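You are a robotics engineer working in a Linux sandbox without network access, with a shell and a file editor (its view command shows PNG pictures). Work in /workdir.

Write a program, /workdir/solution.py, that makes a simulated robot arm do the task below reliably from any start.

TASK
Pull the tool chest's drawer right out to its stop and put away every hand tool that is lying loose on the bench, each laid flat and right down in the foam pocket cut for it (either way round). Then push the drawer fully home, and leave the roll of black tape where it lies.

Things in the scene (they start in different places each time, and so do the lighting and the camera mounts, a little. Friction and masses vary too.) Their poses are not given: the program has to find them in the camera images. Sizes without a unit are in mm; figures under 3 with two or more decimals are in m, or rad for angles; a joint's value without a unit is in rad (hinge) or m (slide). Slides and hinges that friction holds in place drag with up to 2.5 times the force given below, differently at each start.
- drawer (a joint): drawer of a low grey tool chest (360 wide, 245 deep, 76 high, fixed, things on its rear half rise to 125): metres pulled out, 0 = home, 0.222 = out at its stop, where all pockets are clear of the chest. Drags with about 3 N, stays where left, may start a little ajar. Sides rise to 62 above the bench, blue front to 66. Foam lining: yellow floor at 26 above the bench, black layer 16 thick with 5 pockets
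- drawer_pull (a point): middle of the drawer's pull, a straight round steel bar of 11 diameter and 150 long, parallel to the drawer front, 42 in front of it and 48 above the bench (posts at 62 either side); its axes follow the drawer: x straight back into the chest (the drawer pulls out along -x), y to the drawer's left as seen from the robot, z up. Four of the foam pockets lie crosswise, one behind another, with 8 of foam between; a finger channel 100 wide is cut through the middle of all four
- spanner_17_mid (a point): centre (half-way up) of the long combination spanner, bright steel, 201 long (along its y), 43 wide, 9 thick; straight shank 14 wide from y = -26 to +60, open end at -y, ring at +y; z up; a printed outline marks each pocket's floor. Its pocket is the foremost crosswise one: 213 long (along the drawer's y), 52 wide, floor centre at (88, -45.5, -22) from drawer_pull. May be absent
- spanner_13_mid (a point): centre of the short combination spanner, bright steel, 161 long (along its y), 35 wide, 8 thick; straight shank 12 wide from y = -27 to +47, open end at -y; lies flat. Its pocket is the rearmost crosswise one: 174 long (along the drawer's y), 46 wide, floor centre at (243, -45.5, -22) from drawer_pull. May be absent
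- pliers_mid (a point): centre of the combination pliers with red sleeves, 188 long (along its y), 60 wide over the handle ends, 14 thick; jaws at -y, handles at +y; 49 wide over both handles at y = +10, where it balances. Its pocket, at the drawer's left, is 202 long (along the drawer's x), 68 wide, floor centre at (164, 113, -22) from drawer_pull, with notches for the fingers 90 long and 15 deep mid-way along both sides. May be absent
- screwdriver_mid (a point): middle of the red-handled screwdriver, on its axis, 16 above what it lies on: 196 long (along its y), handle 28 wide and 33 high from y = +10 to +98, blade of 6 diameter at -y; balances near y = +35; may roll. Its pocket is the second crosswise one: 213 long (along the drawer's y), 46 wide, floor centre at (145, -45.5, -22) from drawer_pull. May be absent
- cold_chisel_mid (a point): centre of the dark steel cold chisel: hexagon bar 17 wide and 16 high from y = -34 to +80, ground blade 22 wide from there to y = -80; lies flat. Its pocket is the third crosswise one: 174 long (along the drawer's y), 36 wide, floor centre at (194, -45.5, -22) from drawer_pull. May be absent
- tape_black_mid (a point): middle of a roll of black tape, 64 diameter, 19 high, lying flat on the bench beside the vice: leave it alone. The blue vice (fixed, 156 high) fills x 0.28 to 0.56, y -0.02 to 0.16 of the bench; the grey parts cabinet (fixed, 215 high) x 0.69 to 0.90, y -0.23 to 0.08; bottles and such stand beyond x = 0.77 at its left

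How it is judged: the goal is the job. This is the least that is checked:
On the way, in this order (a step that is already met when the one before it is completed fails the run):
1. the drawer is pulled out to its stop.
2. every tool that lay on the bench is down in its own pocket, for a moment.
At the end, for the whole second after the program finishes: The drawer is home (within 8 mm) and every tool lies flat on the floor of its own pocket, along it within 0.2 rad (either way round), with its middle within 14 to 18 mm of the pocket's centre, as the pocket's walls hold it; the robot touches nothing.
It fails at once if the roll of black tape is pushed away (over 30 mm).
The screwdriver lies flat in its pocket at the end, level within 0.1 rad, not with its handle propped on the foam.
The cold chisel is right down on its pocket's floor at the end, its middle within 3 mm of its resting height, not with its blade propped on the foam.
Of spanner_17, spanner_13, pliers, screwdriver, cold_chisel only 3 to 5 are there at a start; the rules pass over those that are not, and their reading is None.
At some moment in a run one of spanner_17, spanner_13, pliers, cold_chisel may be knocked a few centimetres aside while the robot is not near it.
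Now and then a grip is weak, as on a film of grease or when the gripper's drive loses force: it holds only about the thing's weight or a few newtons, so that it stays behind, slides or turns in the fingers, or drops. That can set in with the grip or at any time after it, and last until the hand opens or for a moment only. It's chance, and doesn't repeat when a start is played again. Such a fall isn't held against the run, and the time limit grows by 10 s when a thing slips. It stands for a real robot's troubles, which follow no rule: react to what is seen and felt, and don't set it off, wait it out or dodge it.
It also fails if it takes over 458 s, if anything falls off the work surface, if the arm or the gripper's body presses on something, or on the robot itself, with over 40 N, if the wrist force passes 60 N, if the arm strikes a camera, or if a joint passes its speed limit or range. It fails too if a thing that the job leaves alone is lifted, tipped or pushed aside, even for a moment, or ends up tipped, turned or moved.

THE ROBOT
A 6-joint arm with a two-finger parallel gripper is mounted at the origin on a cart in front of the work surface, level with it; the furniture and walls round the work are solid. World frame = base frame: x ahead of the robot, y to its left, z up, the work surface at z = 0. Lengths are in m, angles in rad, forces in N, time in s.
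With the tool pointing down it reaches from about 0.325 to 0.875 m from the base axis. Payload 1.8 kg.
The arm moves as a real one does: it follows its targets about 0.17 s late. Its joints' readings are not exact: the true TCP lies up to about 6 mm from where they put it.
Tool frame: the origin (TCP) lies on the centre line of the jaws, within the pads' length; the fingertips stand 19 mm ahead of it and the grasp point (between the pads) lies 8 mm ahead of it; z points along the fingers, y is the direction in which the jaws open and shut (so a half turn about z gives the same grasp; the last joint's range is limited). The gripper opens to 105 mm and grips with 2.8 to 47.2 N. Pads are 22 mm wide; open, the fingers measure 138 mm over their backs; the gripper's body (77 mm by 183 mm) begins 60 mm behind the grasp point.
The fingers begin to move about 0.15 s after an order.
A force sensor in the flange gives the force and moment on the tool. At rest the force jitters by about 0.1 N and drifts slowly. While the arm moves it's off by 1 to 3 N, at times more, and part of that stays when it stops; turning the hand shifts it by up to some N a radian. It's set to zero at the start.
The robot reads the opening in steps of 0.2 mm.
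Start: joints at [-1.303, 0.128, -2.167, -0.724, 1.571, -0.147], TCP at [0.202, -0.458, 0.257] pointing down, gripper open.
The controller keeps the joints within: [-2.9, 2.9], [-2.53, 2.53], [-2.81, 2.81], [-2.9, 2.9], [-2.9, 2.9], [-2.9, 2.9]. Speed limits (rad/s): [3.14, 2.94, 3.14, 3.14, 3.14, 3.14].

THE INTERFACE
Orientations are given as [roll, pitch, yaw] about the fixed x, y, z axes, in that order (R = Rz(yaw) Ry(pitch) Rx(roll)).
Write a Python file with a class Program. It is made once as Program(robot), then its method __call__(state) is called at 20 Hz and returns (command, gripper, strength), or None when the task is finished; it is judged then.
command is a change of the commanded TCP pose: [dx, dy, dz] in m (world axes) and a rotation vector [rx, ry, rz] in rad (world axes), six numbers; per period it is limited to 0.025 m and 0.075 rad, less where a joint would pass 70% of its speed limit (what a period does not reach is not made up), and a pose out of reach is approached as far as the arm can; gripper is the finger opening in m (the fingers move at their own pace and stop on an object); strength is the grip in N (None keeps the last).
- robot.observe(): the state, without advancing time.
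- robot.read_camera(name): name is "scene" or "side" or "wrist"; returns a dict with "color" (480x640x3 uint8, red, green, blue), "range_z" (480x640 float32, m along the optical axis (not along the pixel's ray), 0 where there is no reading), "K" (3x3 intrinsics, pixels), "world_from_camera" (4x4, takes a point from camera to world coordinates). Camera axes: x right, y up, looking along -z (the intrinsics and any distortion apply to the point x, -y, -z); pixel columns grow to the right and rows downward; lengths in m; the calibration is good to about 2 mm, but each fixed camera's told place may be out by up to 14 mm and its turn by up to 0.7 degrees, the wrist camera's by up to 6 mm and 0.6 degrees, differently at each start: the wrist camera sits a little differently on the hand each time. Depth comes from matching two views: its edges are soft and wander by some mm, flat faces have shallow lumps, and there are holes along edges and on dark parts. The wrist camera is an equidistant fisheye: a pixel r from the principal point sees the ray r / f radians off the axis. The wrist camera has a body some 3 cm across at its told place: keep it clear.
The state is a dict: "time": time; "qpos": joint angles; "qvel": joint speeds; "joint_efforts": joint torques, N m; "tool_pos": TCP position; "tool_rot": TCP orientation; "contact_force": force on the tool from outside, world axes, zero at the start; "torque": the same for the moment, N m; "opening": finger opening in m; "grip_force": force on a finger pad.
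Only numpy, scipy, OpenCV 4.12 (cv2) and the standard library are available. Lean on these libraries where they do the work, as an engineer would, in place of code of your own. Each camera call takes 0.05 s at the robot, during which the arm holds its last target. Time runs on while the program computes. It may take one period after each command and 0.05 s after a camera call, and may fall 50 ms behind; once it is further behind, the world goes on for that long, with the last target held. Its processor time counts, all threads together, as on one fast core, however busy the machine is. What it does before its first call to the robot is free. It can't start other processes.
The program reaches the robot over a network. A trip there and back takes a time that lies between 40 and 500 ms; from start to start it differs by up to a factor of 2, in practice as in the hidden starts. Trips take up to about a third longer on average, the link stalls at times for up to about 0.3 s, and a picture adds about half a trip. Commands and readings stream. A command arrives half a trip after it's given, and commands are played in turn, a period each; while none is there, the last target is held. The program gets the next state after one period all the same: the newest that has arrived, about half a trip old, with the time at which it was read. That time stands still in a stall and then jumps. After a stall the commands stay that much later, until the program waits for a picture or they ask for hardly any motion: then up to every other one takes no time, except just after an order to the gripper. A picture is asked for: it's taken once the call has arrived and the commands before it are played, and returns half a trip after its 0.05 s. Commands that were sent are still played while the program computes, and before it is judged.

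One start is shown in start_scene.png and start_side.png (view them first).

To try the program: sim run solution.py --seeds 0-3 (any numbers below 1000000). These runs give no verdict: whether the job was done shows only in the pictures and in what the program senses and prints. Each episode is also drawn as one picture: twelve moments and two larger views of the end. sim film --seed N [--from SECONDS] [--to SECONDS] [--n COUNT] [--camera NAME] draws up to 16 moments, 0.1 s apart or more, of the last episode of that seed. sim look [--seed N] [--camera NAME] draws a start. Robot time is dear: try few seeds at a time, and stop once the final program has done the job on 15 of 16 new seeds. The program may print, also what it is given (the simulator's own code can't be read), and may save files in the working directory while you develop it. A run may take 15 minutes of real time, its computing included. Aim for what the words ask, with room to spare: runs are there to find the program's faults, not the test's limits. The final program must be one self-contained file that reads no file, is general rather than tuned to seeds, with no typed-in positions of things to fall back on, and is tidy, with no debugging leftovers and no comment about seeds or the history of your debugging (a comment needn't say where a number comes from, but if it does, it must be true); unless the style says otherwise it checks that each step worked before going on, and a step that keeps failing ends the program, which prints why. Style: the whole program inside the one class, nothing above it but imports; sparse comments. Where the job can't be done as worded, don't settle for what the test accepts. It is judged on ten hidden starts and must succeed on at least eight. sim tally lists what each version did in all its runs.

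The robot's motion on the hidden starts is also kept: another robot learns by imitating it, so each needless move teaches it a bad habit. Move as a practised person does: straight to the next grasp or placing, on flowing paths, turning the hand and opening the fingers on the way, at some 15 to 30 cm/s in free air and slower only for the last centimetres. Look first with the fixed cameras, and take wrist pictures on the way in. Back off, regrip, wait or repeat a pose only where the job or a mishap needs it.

View /workdir/start_scene.png

View /workdir/start_side.png

```bash
cd /workdir; ls -la; sim --help; sim run --help; sim film --help; sim look --help; nproc; python3 -c "import numpy, scipy, cv2; print(numpy.__version__, scipy.__version__)"; python3 -c "import matplotlib"
```

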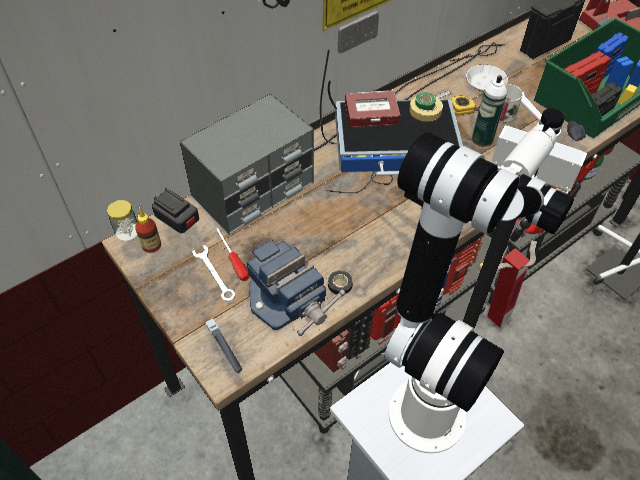

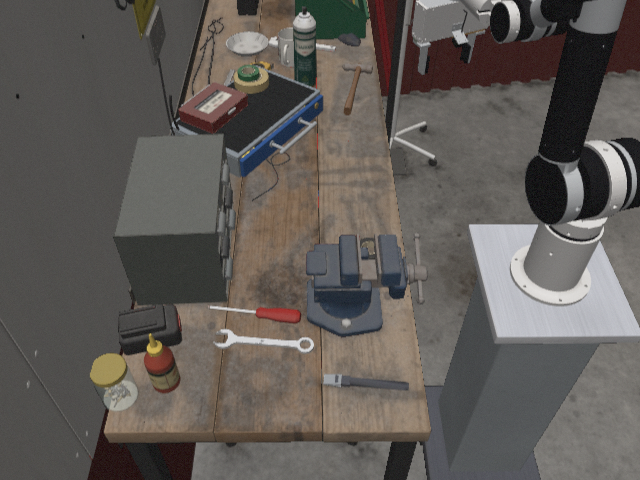

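```text
total 1012
drwxr-xr-x  3 agent agent   4096 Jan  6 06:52 .
drwxr-xr-x 23 root  root    4096 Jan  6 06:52 ..
drwxr-xr-x  2 agent agent   4096 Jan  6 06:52 pics
-rw-r--r--  1 agent agent 536986 Jan  1  1970 start_scene.png
-rw-r--r--  1 agent agent 481227 Jan  1  1970 start_side.png
usage: sim [-h] {run,look,film,tally} ...

positional arguments:
  {run,look,film,tally}

options:
  -h, --help            show this help message and exit
usage: sim run [-h] [--seeds SEEDS] [--film] program

positional arguments:
  program

options:
  -h, --help     show this help message and exit
  --seeds SEEDS
  --film
usage: sim film [-h] [--seed SEED] [--from START] [--to STOP] [--n N]
                [--camera CAMERA]

options:
  -h, --help       show this help message and exit
  --seed SEED
  --from START
  --to STOP
  --n N
  --camera CAMERA
usage: sim look [-h] [--seed SEED] [--camera CAMERA]

options:
  -h, --help       show this help message and exit
  --seed SEED
  --camera CAMERA
4
2.3.5 1.16.1
Traceback (most recent call last):
  File "<string>", line 1, in <module>
    import matplotlib
ModuleNotFoundError: No module named 'matplotlib'
```

```bash
cd /workdir; for s in 1 2 3 4 5 6; do sim look --seed $s --camera side; sim look --seed $s --camera scene; done; sim look --seed 1 --camera wrist; ls pics
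```

```text
picture: /workdir/pics/look_1.png
picture: /workdir/pics/look_2.png
picture: /workdir/pics/look_3.png
picture: /workdir/pics/look_4.png
picture: /workdir/pics/look_5.png
picture: /workdir/pics/look_6.png
picture: /workdir/pics/look_7.png
picture: /workdir/pics/look_8.png
picture: /workdir/pics/look_9.png
picture: /workdir/pics/look_10.png
picture: /workdir/pics/look_11.png
picture: /workdir/pics/look_12.png
picture: /workdir/pics/look_13.png
look_1.png
look_10.png
look_11.png
look_12.png
look_13.png
look_2.png
look_3.png
look_4.png
look_5.png
look_6.png
look_7.png
look_8.png
look_9.png
```

```bash
cd /workdir; cat > mont.py <<'E'
import sys,cv2,numpy as np
out,cols=sys.argv[1],int(sys.argv[2]); ims=[cv2.imread(f) for f in sys.argv[3:]]
while len(ims)%cols: ims.append(ims[0]*0)
cv2.imwrite(out,np.vstack([np.hstack(ims[i:i+cols]) for i in range(0,len(ims),cols)]))
E
python3 mont.py m1.png 3 pics/look_{1,3,5,7,9,11}.png;python3 mont.py m2.png 3 pics/look_{2,4,6,8,10,12}.png
```

View /workdir/m1.png

View /workdir/m2.png

View /workdir/pics/look_13.png

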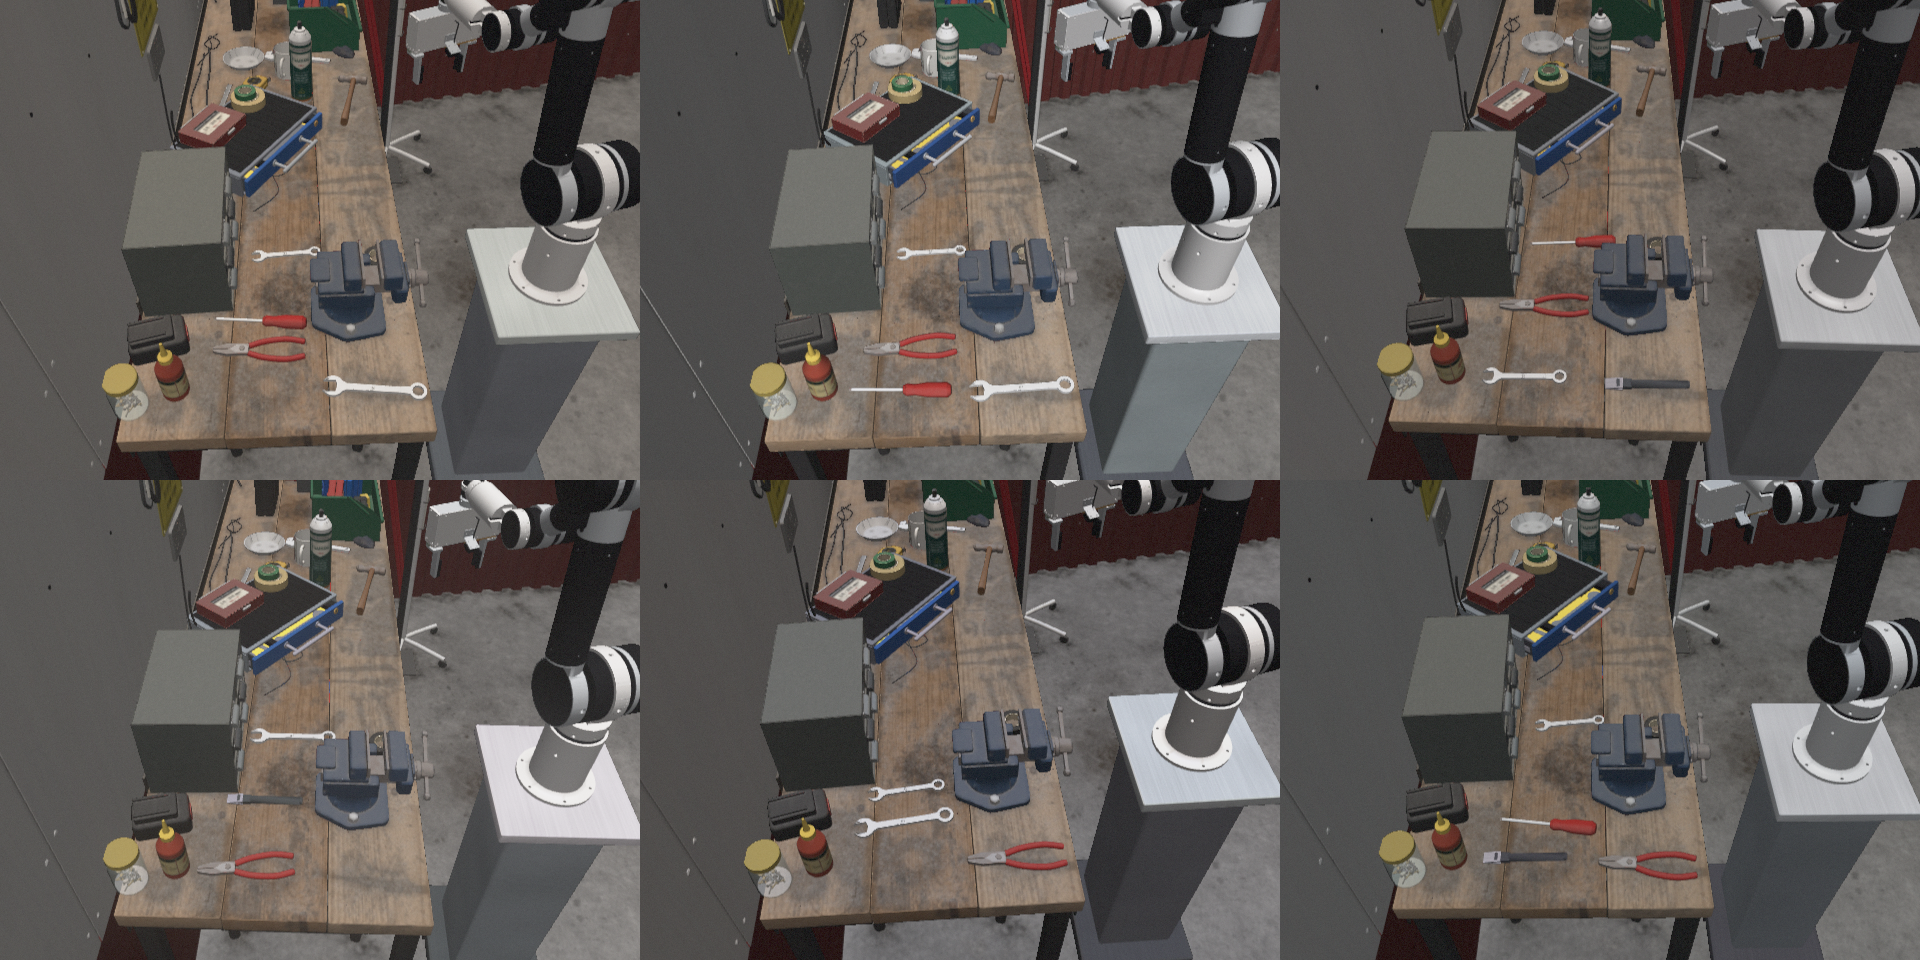

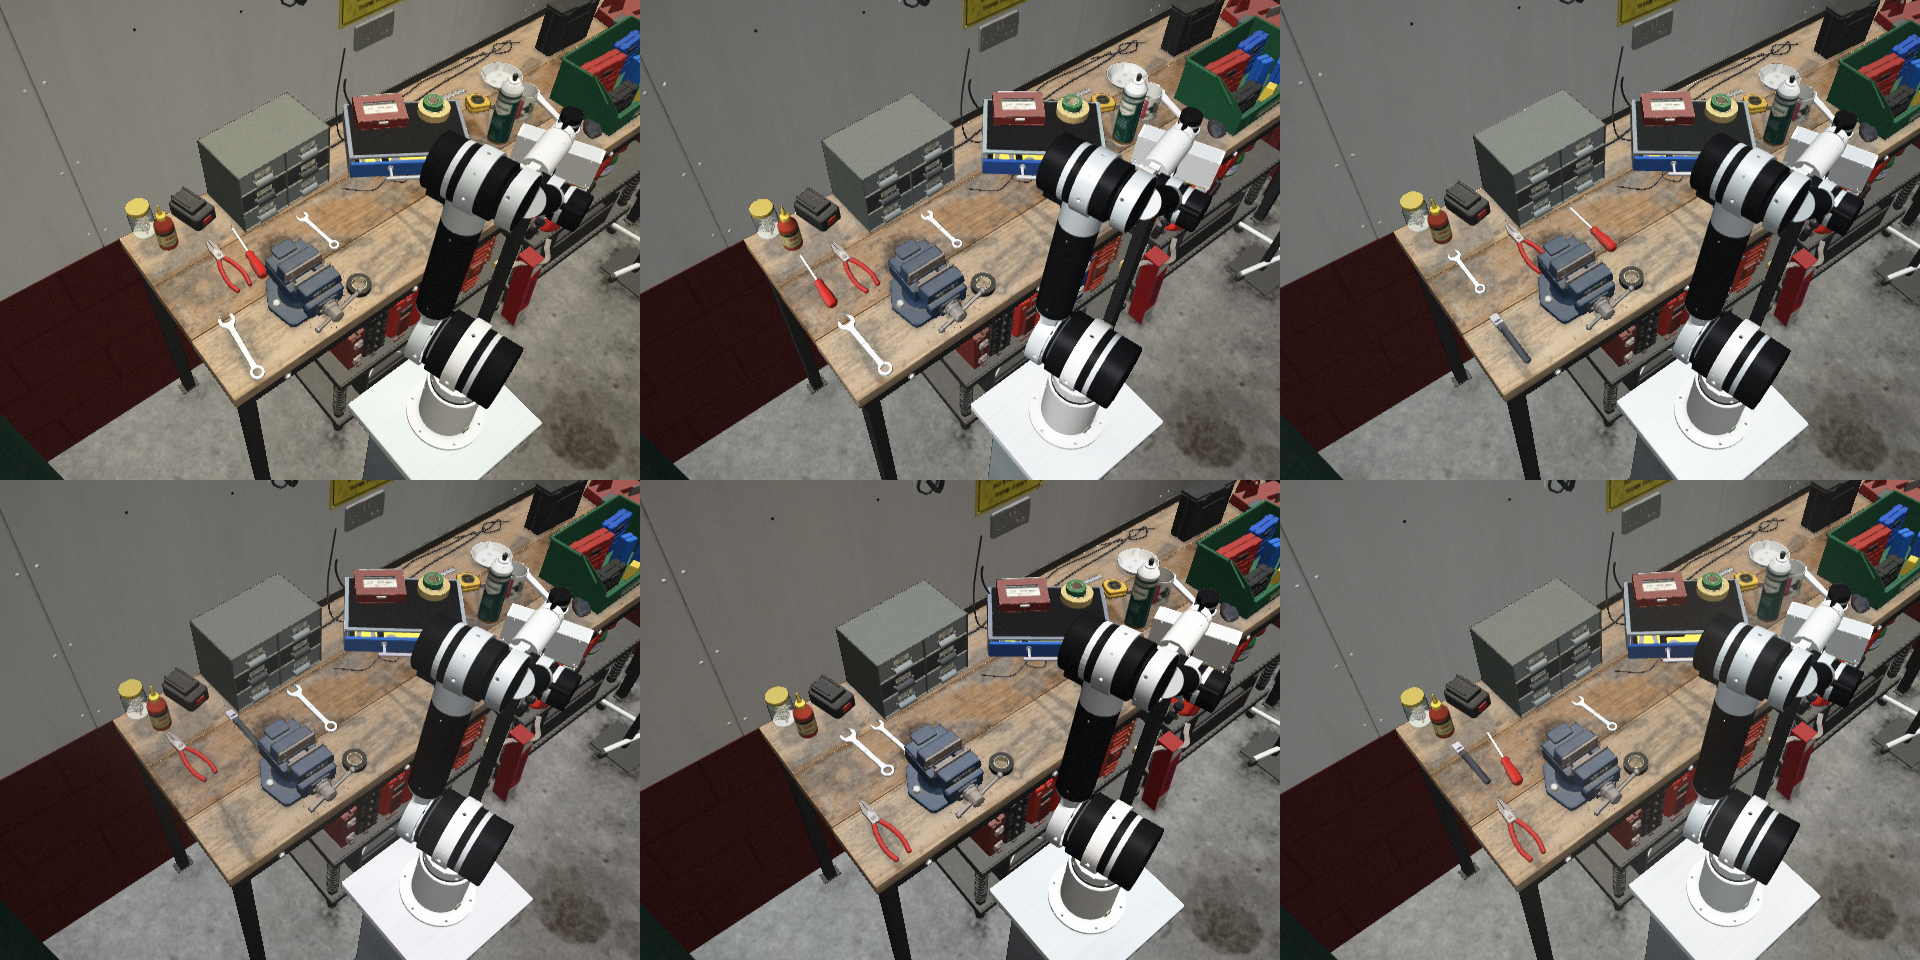

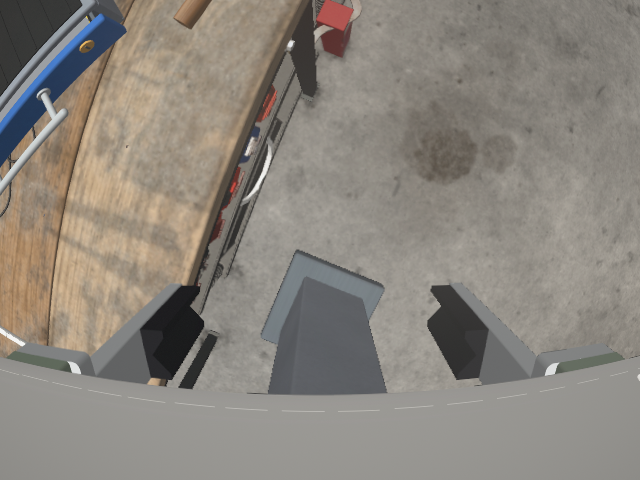

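```bash
cd /workdir; mkdir -p d; cat > cap.py <<'E'
import numpy as np, pickle, time, os
class Program:
    def __init__(s, robot):
        s.r=robot
    def __call__(s, st):
        d={'state':st}
        for n in ('scene','side','wrist'):
            d[n]=s.r.read_camera(n); print(n, s.r.observe()['time'])
        f='/workdir/d/start_%d.pkl'%len([x for x in os.listdir('/workdir/d') if x.startswith('start')])
        pickle.dump(d,open(f,'wb')); print(f)
        return None
E
time sim run cap.py --seeds 0-7; ls d; python3 -c "
import pickle,numpy as np
np.set_printoptions(precision=4,suppress=True)
d=pickle.load(open('d/start_0.pkl','rb'))
print(d['state'])
for n in ('scene','side','wrist'): print(n,d[n].keys(),d[n]['K'],d[n]['world_from_camera'],sep='\n')
"
```

```text
seed 0: ran (2.62 s)
  peaks (forces smoothed over 0.04 s; joint_speed as a share of its limit): {'wrist_N': 0.01, 'joint_speed': 0.0}
  printed:
    scene 0.3
    side 0.7417
    wrist 1.1917
    /workdir/d/start_3.pkl
seed 1: ran (3.08 s)
  peaks (forces smoothed over 0.04 s; joint_speed as a share of its limit): {'wrist_N': 0.01, 'joint_speed': 0.0}
  printed:
    scene 0.3833
    side 1.0167
    wrist 1.6083
    /workdir/d/start_2.pkl
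seed 2: ran (2.84 s)
  peaks (forces smoothed over 0.04 s; joint_speed as a share of its limit): {'wrist_N': 0.01, 'joint_speed': 0.0}
  printed:
    scene 0.3583
    side 0.8833
    wrist 1.3833
    /workdir/d/start_1.pkl
seed 3: ran (2.44 s)
  peaks (forces smoothed over 0.04 s; joint_speed as a share of its limit): {'wrist_N': 0.01, 'joint_speed': 0.0}
  printed:
    scene 0.275
    side 0.65
    wrist 1.0333
    /workdir/d/start_0.pkl
seed 4: ran (2.73 s)
  peaks (forces smoothed over 0.04 s; joint_speed as a share of its limit): {'wrist_N': 0.01, 'joint_speed': 0.0}
  printed:
    scene 0.3417
    side 0.8167
    wrist 1.2917
    /workdir/d/start_6.pkl
seed 5: ran (2.65 s)
  peaks (forces smoothed over 0.04 s; joint_speed as a share of its limit): {'wrist_N': 0.01, 'joint_speed': 0.0}
  printed:
    scene 0.3083
    side 0.7667
    wrist 1.2083
    /workdir/d/start_5.pkl
seed 6: ran (2.34 s)
  peaks (forces smoothed over 0.04 s; joint_speed as a share of its limit): {'wrist_N': 0.01, 'joint_speed': 0.0}
  printed:
    scene 0.2417
    side 0.5917
    wrist 0.9417
    /workdir/d/start_4.pkl
seed 7: ran (2.39 s)
  peaks (forces smoothed over 0.04 s; joint_speed as a share of its limit): {'wrist_N': 0.01, 'joint_speed': 0.0}
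  printed:
    scene 0.2667
    side 0.625
    wrist 0.9917
    /workdir/d/start_7.pkl
8 run
start_0.pkl
start_1.pkl
start_2.pkl
start_3.pkl
start_4.pkl
start_5.pkl
start_6.pkl
start_7.pkl
{'time': 0.0, 'qpos': array([-1.3027,  0.1288, -2.1679, -0.7237,  1.5708, -0.1467]), 'qvel': array([-0.0018,  0.0019,  0.0001,  0.0013, -0.0007, -0.0022]), 'joint_efforts': array([ -0.0008, -16.6461,  19.3006,  -3.2863,   0.0147,  -0.0072]), 'tool_pos': array([ 0.2014, -0.4571,  0.2566]), 'tool_rot': array([-3.1412,  0.0021, -1.156 ]), 'contact_force': array([0., 0., 0.]), 'torque': array([-0.0089,  0.0014,  0.0068]), 'grip_force': 0.0, 'opening': 0.105324}
scene
dict_keys(['color', 'range_z', 'K', 'world_from_camera'])
[[647.3871   0.     318.4964]
 [  0.     647.3871 235.6825]
 [  0.       0.       1.    ]]
[[-0.5898  0.6413 -0.4908 -0.3058]
 [-0.8074 -0.4562  0.3741  0.573 ]
 [ 0.0161  0.6169  0.7869  1.394 ]
 [ 0.      0.      0.      1.    ]]
side
dict_keys(['color', 'range_z', 'K', 'world_from_camera'])
[[597.7552   0.     319.431 ]
 [  0.     597.7552 239.0472]
 [  0.       0.       1.    ]]
[[-0.9997  0.0234  0.0001  0.5246]
 [-0.0169 -0.7235  0.6902  0.8565]
 [ 0.0162  0.69    0.7237  1.0213]
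 [ 0.      0.      0.      1.    ]]
wrist
dict_keys(['color', 'range_z', 'K', 'world_from_camera'])
[[371.6483   0.     322.1585]
 [  0.     371.6483 241.2193]
 [  0.       0.       1.    ]]
[[-0.9153  0.3898  0.1014  0.2288]
 [-0.4027 -0.8863 -0.2286 -0.5195]
 [ 0.0007 -0.2501  0.9682  0.3906]
 [ 0.      0.      0.      1.    ]]

real	0m20.754s
user	0m0.050s
sys	0m0.004s
```

```bash
cd /workdir; cat > lib.py <<'E'
import pickle,numpy as np,cv2
from scipy.spatial.transform import Rotation as Rot
np.set_printoptions(precision=4,suppress=True,linewidth=150)
def cloud(c,fish=False):
    K=c['K'];v,u=np.mgrid[:480,:640]
    x=(u-K[0,2])/K[0,0];y=(v-K[1,2])/K[1,1]
    if fish:
        r=np.hypot(x,y)+1e-9;s=np.tan(np.minimum(r,1.5))/r;x=x*s;y=y*s
    z=c['range_z'];P=np.stack([x*z,-y*z,-z],-1);T=c['world_from_camera']
    W=P@T[:3,:3].T+T[:3,3];W[z==0]=np.nan
    return W
def proj(c,P,fish=False):
    T=c['world_from_camera'];K=c['K'];p=(P-T[:3,3])@T[:3,:3]
    x,y,z=p[...,0],-p[...,1],-p[...,2]
    if fish:
        r=np.hypot(x,y)+1e-9;s=np.arctan2(r,z)/r
    else: s=1/z
    return np.stack([K[0,0]*x*s+K[0,2],K[1,1]*y*s+K[1,2]],-1)
def ortho(c,z,x0,x1,y0,y1,res,fish=False,img=None):
    X,Y=np.meshgrid(np.arange(x1,x0,-res),np.arange(y1,y0,-res),indexing='ij')
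    uv=proj(c,np.stack([X,Y,X*0+z],-1),fish).astype('f4')
    return cv2.remap(c['color'][...,::-1].copy() if img is None else img,uv[...,0],uv[...,1],cv2.INTER_LINEAR)
def hcol(h,lo=-.01,hi=.03):
    im=cv2.applyColorMap(np.clip((np.nan_to_num(h)-lo)/(hi-lo)*255,0,255).astype('u1'),cv2.COLORMAP_JET);im[np.isnan(h)]=0;return im
E
cat > a.py <<'E'
from lib import *
rows=[]
for i in (3,0):
    d=pickle.load(open(f'd/start_{i}.pkl','rb'))
    for n in ('scene','side'):
        c=d[n];W=cloud(c)
        rows.append(np.hstack([ortho(c,0,.2,.95,-.75,.55,.0015),ortho(c,0,.2,.95,-.75,.55,.0015,img=hcol(W[...,2]))]))
cv2.imwrite('m1.png',np.vstack(rows))
for i in range(8):
    d=pickle.load(open(f'd/start_{i}.pkl','rb'));s=d['state']
    T=np.eye(4);T[:3,:3]=Rot.from_euler('xyz',s['tool_rot']).as_matrix();T[:3,3]=s['tool_pos']
    print((np.linalg.inv(T)@d['wrist']['world_from_camera'])[:3].ravel())
E
python3 a.py
```

View /workdir/m1.png

```text
[-0.0003  0.9688  0.248   0.0679  1.      0.0006 -0.001  -0.     -0.0011  0.248  -0.9688 -0.1341]
[-0.0003  0.9688  0.248   0.0679  1.      0.0005 -0.0009 -0.     -0.0011  0.248  -0.9687 -0.1341]
[-0.0003  0.9687  0.248   0.0679  1.      0.0005 -0.001  -0.     -0.0011  0.248  -0.9687 -0.1341]
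[-0.0003  0.9687  0.2481  0.0679  1.      0.0006 -0.001  -0.     -0.0011  0.2481 -0.9687 -0.1341]
[-0.0003  0.9687  0.2481  0.0679  1.      0.0005 -0.0009 -0.     -0.001   0.2481 -0.9687 -0.1341]
[-0.0003  0.9687  0.2481  0.0679  1.      0.0006 -0.001  -0.     -0.0011  0.2481 -0.9687 -0.1341]
[-0.0003  0.9688  0.248   0.0679  1.      0.0006 -0.001  -0.     -0.0011  0.248  -0.9688 -0.1341]
[-0.0003  0.9687  0.2481  0.0679  1.      0.0006 -0.001  -0.     -0.0011  0.2481 -0.9687 -0.1341]
```

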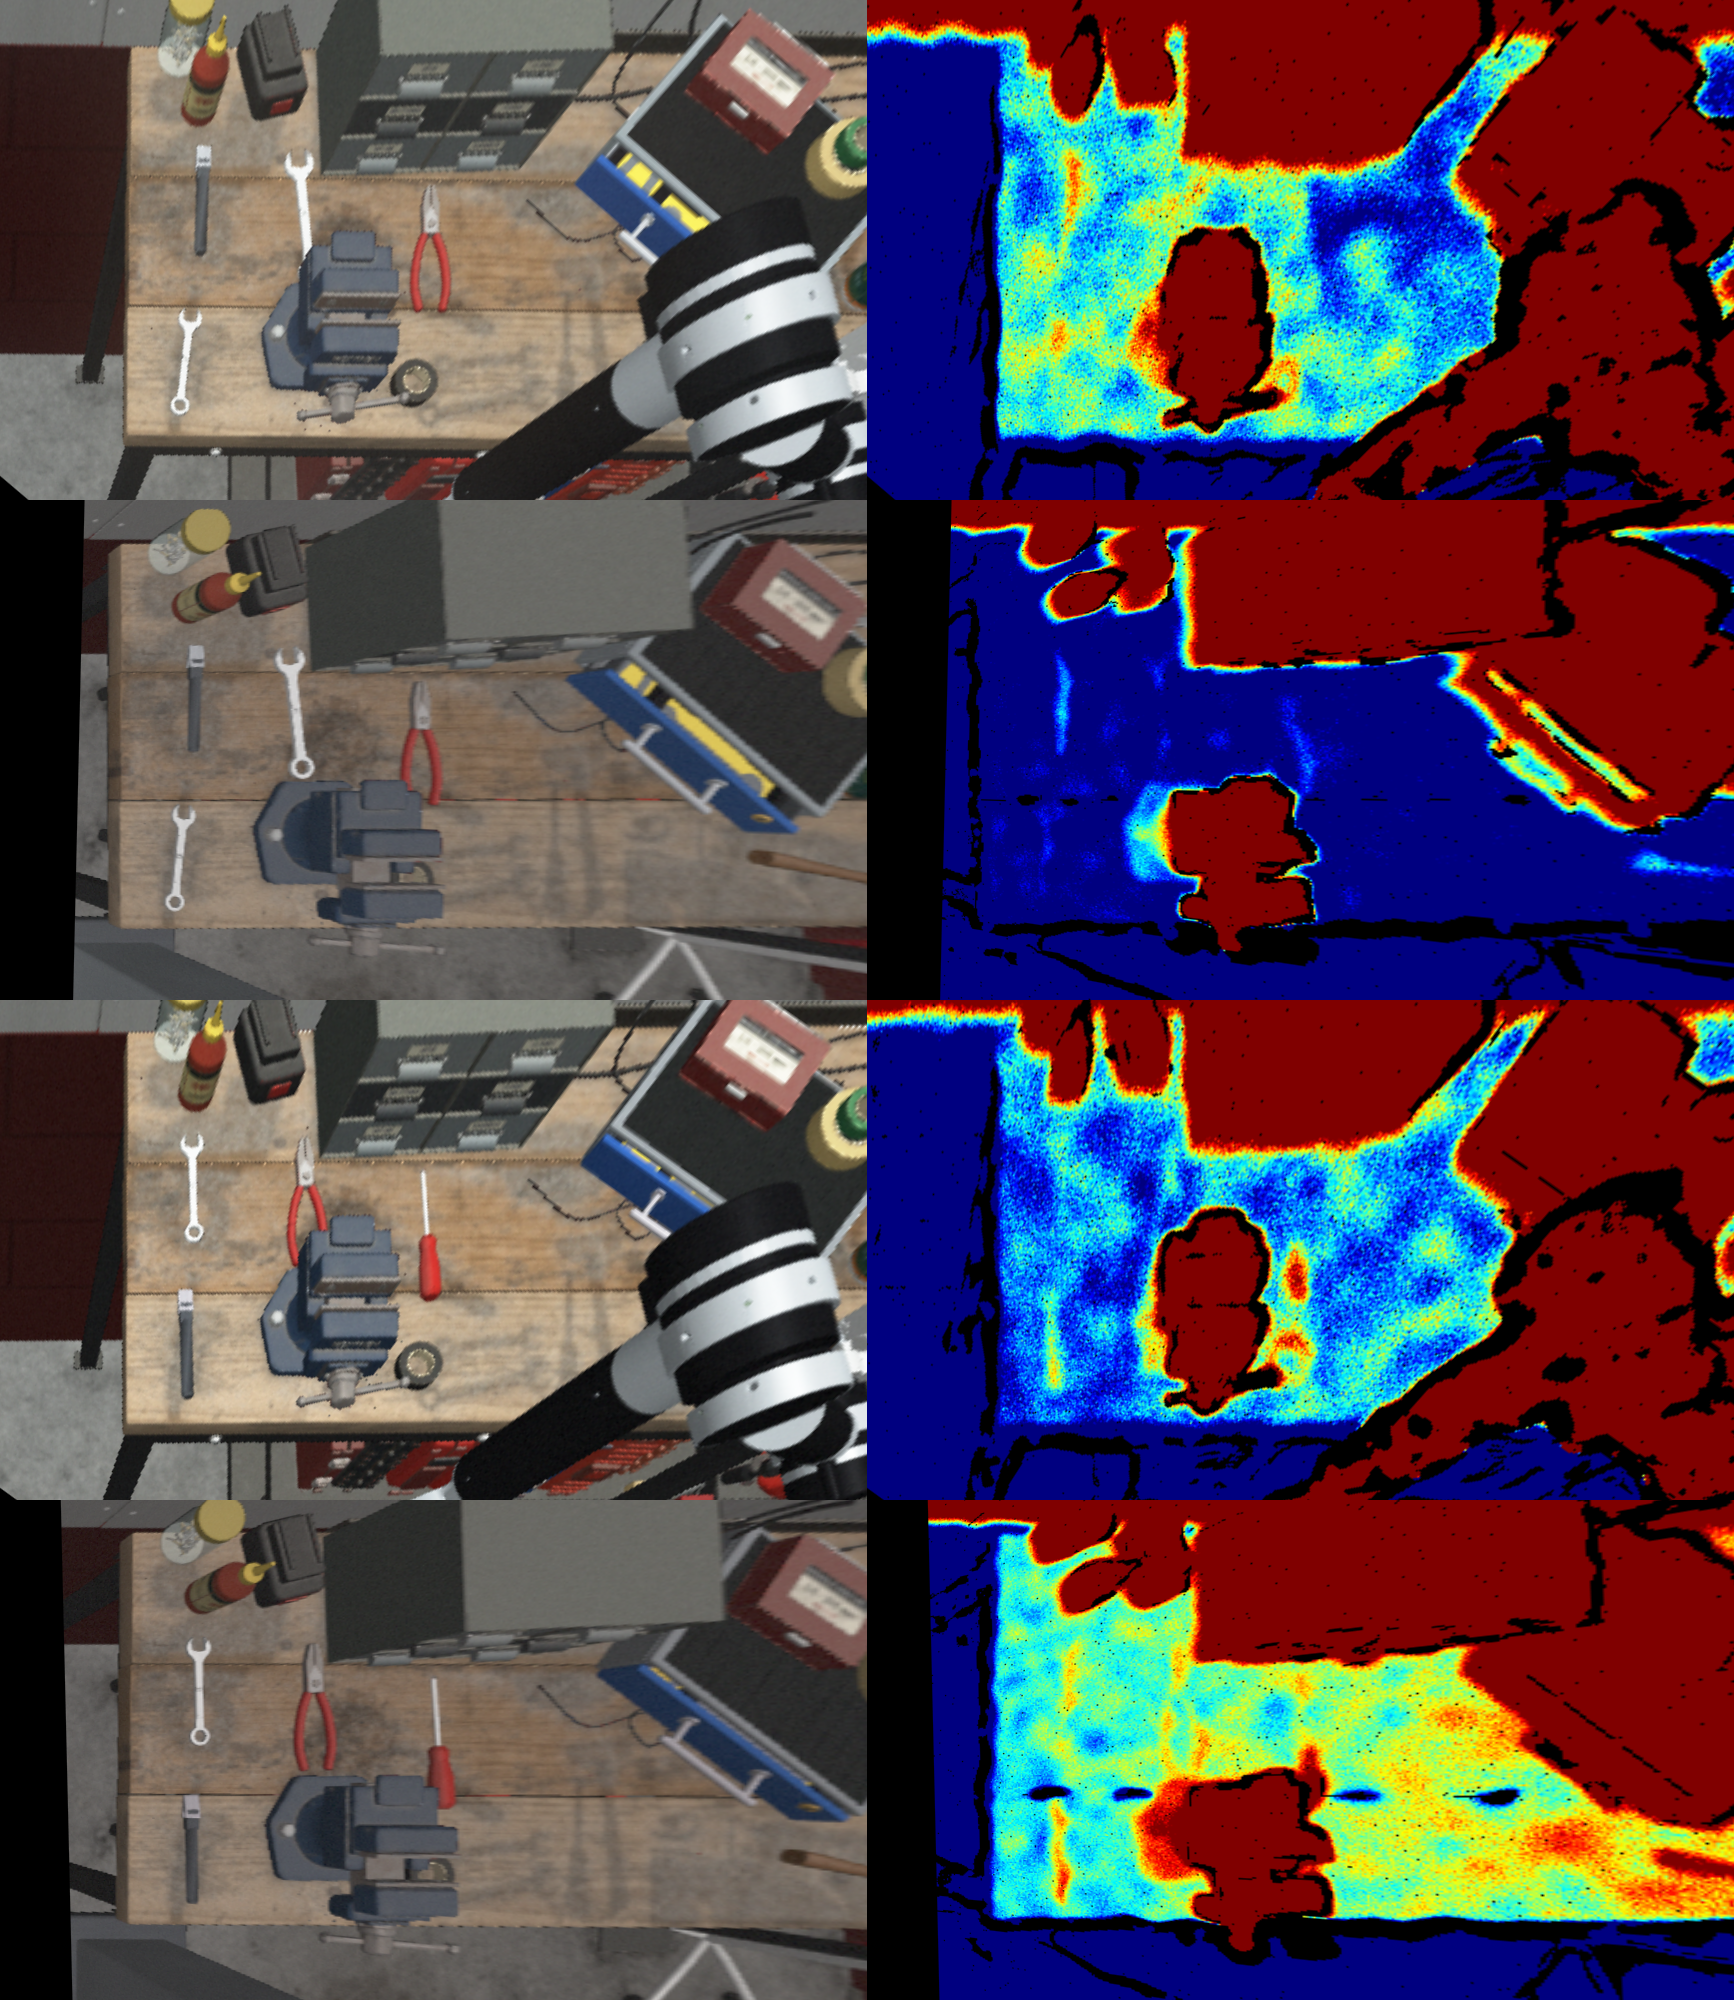

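```bash
cd /workdir; cat > ex1.py <<'E'
import numpy as np, pickle, time, os
from scipy.spatial.transform import Rotation as Rot
class Program:
    def __init__(s, robot):
        s.r=robot; s.g=s.run(); s.log=[]; s.pics=[]; s.w=0.105
    def __call__(s, st):
        s.st=st
        c=next(s.g,None)
        if c is None:
            pickle.dump((s.log,s.pics),open('/workdir/d/ex1_%d.pkl'%int(s.pics[0][1]['color'].sum()%1000),'wb')); return None
        s.log.append((st,s.p.copy(),s.yaw))
        return c,s.w,20
    def go(s,p,yaw,v=.25):
        p0,y0=s.p.copy(),s.yaw;p=np.array(p)
        n=int(max(np.linalg.norm(p-p0)/v,abs(yaw-y0)/.9,.3)*1.5*20)+1
        for i in range(1,n+1):
            t=i/n;t=t*t*(3-2*t);q=p0+(p-p0)*t;y=y0+(yaw-y0)*t
            c=np.r_[q-s.p,0,0,y-s.yaw];s.p,s.yaw=q,y;yield c
    def wait(s,n):
        for i in range(n): yield np.zeros(6)
    def pic(s,n='wrist'):
        c=s.r.read_camera(n);s.pics.append((n,c,s.r.observe(),s.p.copy(),s.yaw))
    def run(s):
        s.p=s.st['tool_pos'].copy();s.yaw=s.st['tool_rot'][2]
        s.pic('side');s.pic('scene');s.pic()
        for p,y in (([.52,-.36,.16],.96),([.52,-.36,.11],.96),([.56,-.12,.22],0),([.56,.1,.22],0),([.42,.06,.24],0),([.6,.25,.22],0),([.6,.25,.10],0),([.38,.28,.12],0)):
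            yield from s.go(p,y); s.pic(); yield from s.wait(10); s.pic()
        s.w=.012;yield from s.wait(30);s.pic();s.pic('side');s.pic('scene')
E
time sim run ex1.py --seeds 0-1; ls d
```

```text
seed 0: ran (28.78 s, 0.09 s of it while the program computed)
  peaks (forces smoothed over 0.04 s; joint_speed as a share of its limit): {'wrist_N': 1.26, 'joint_speed': 0.38}
seed 1: ran (31.82 s)
  peaks (forces smoothed over 0.04 s; joint_speed as a share of its limit): {'wrist_N': 1.26, 'joint_speed': 0.38}
seed 0 drawn, picture: /workdir/pics/film_10_0.png
seed 1 drawn, picture: /workdir/pics/film_10_1.png
2 run
ex1_56.pkl
ex1_704.pkl
start_0.pkl
start_1.pkl
start_2.pkl
start_3.pkl
start_4.pkl
start_5.pkl
start_6.pkl
start_7.pkl

real	1m3.232s
user	0m0.048s
sys	0m0.009s
```

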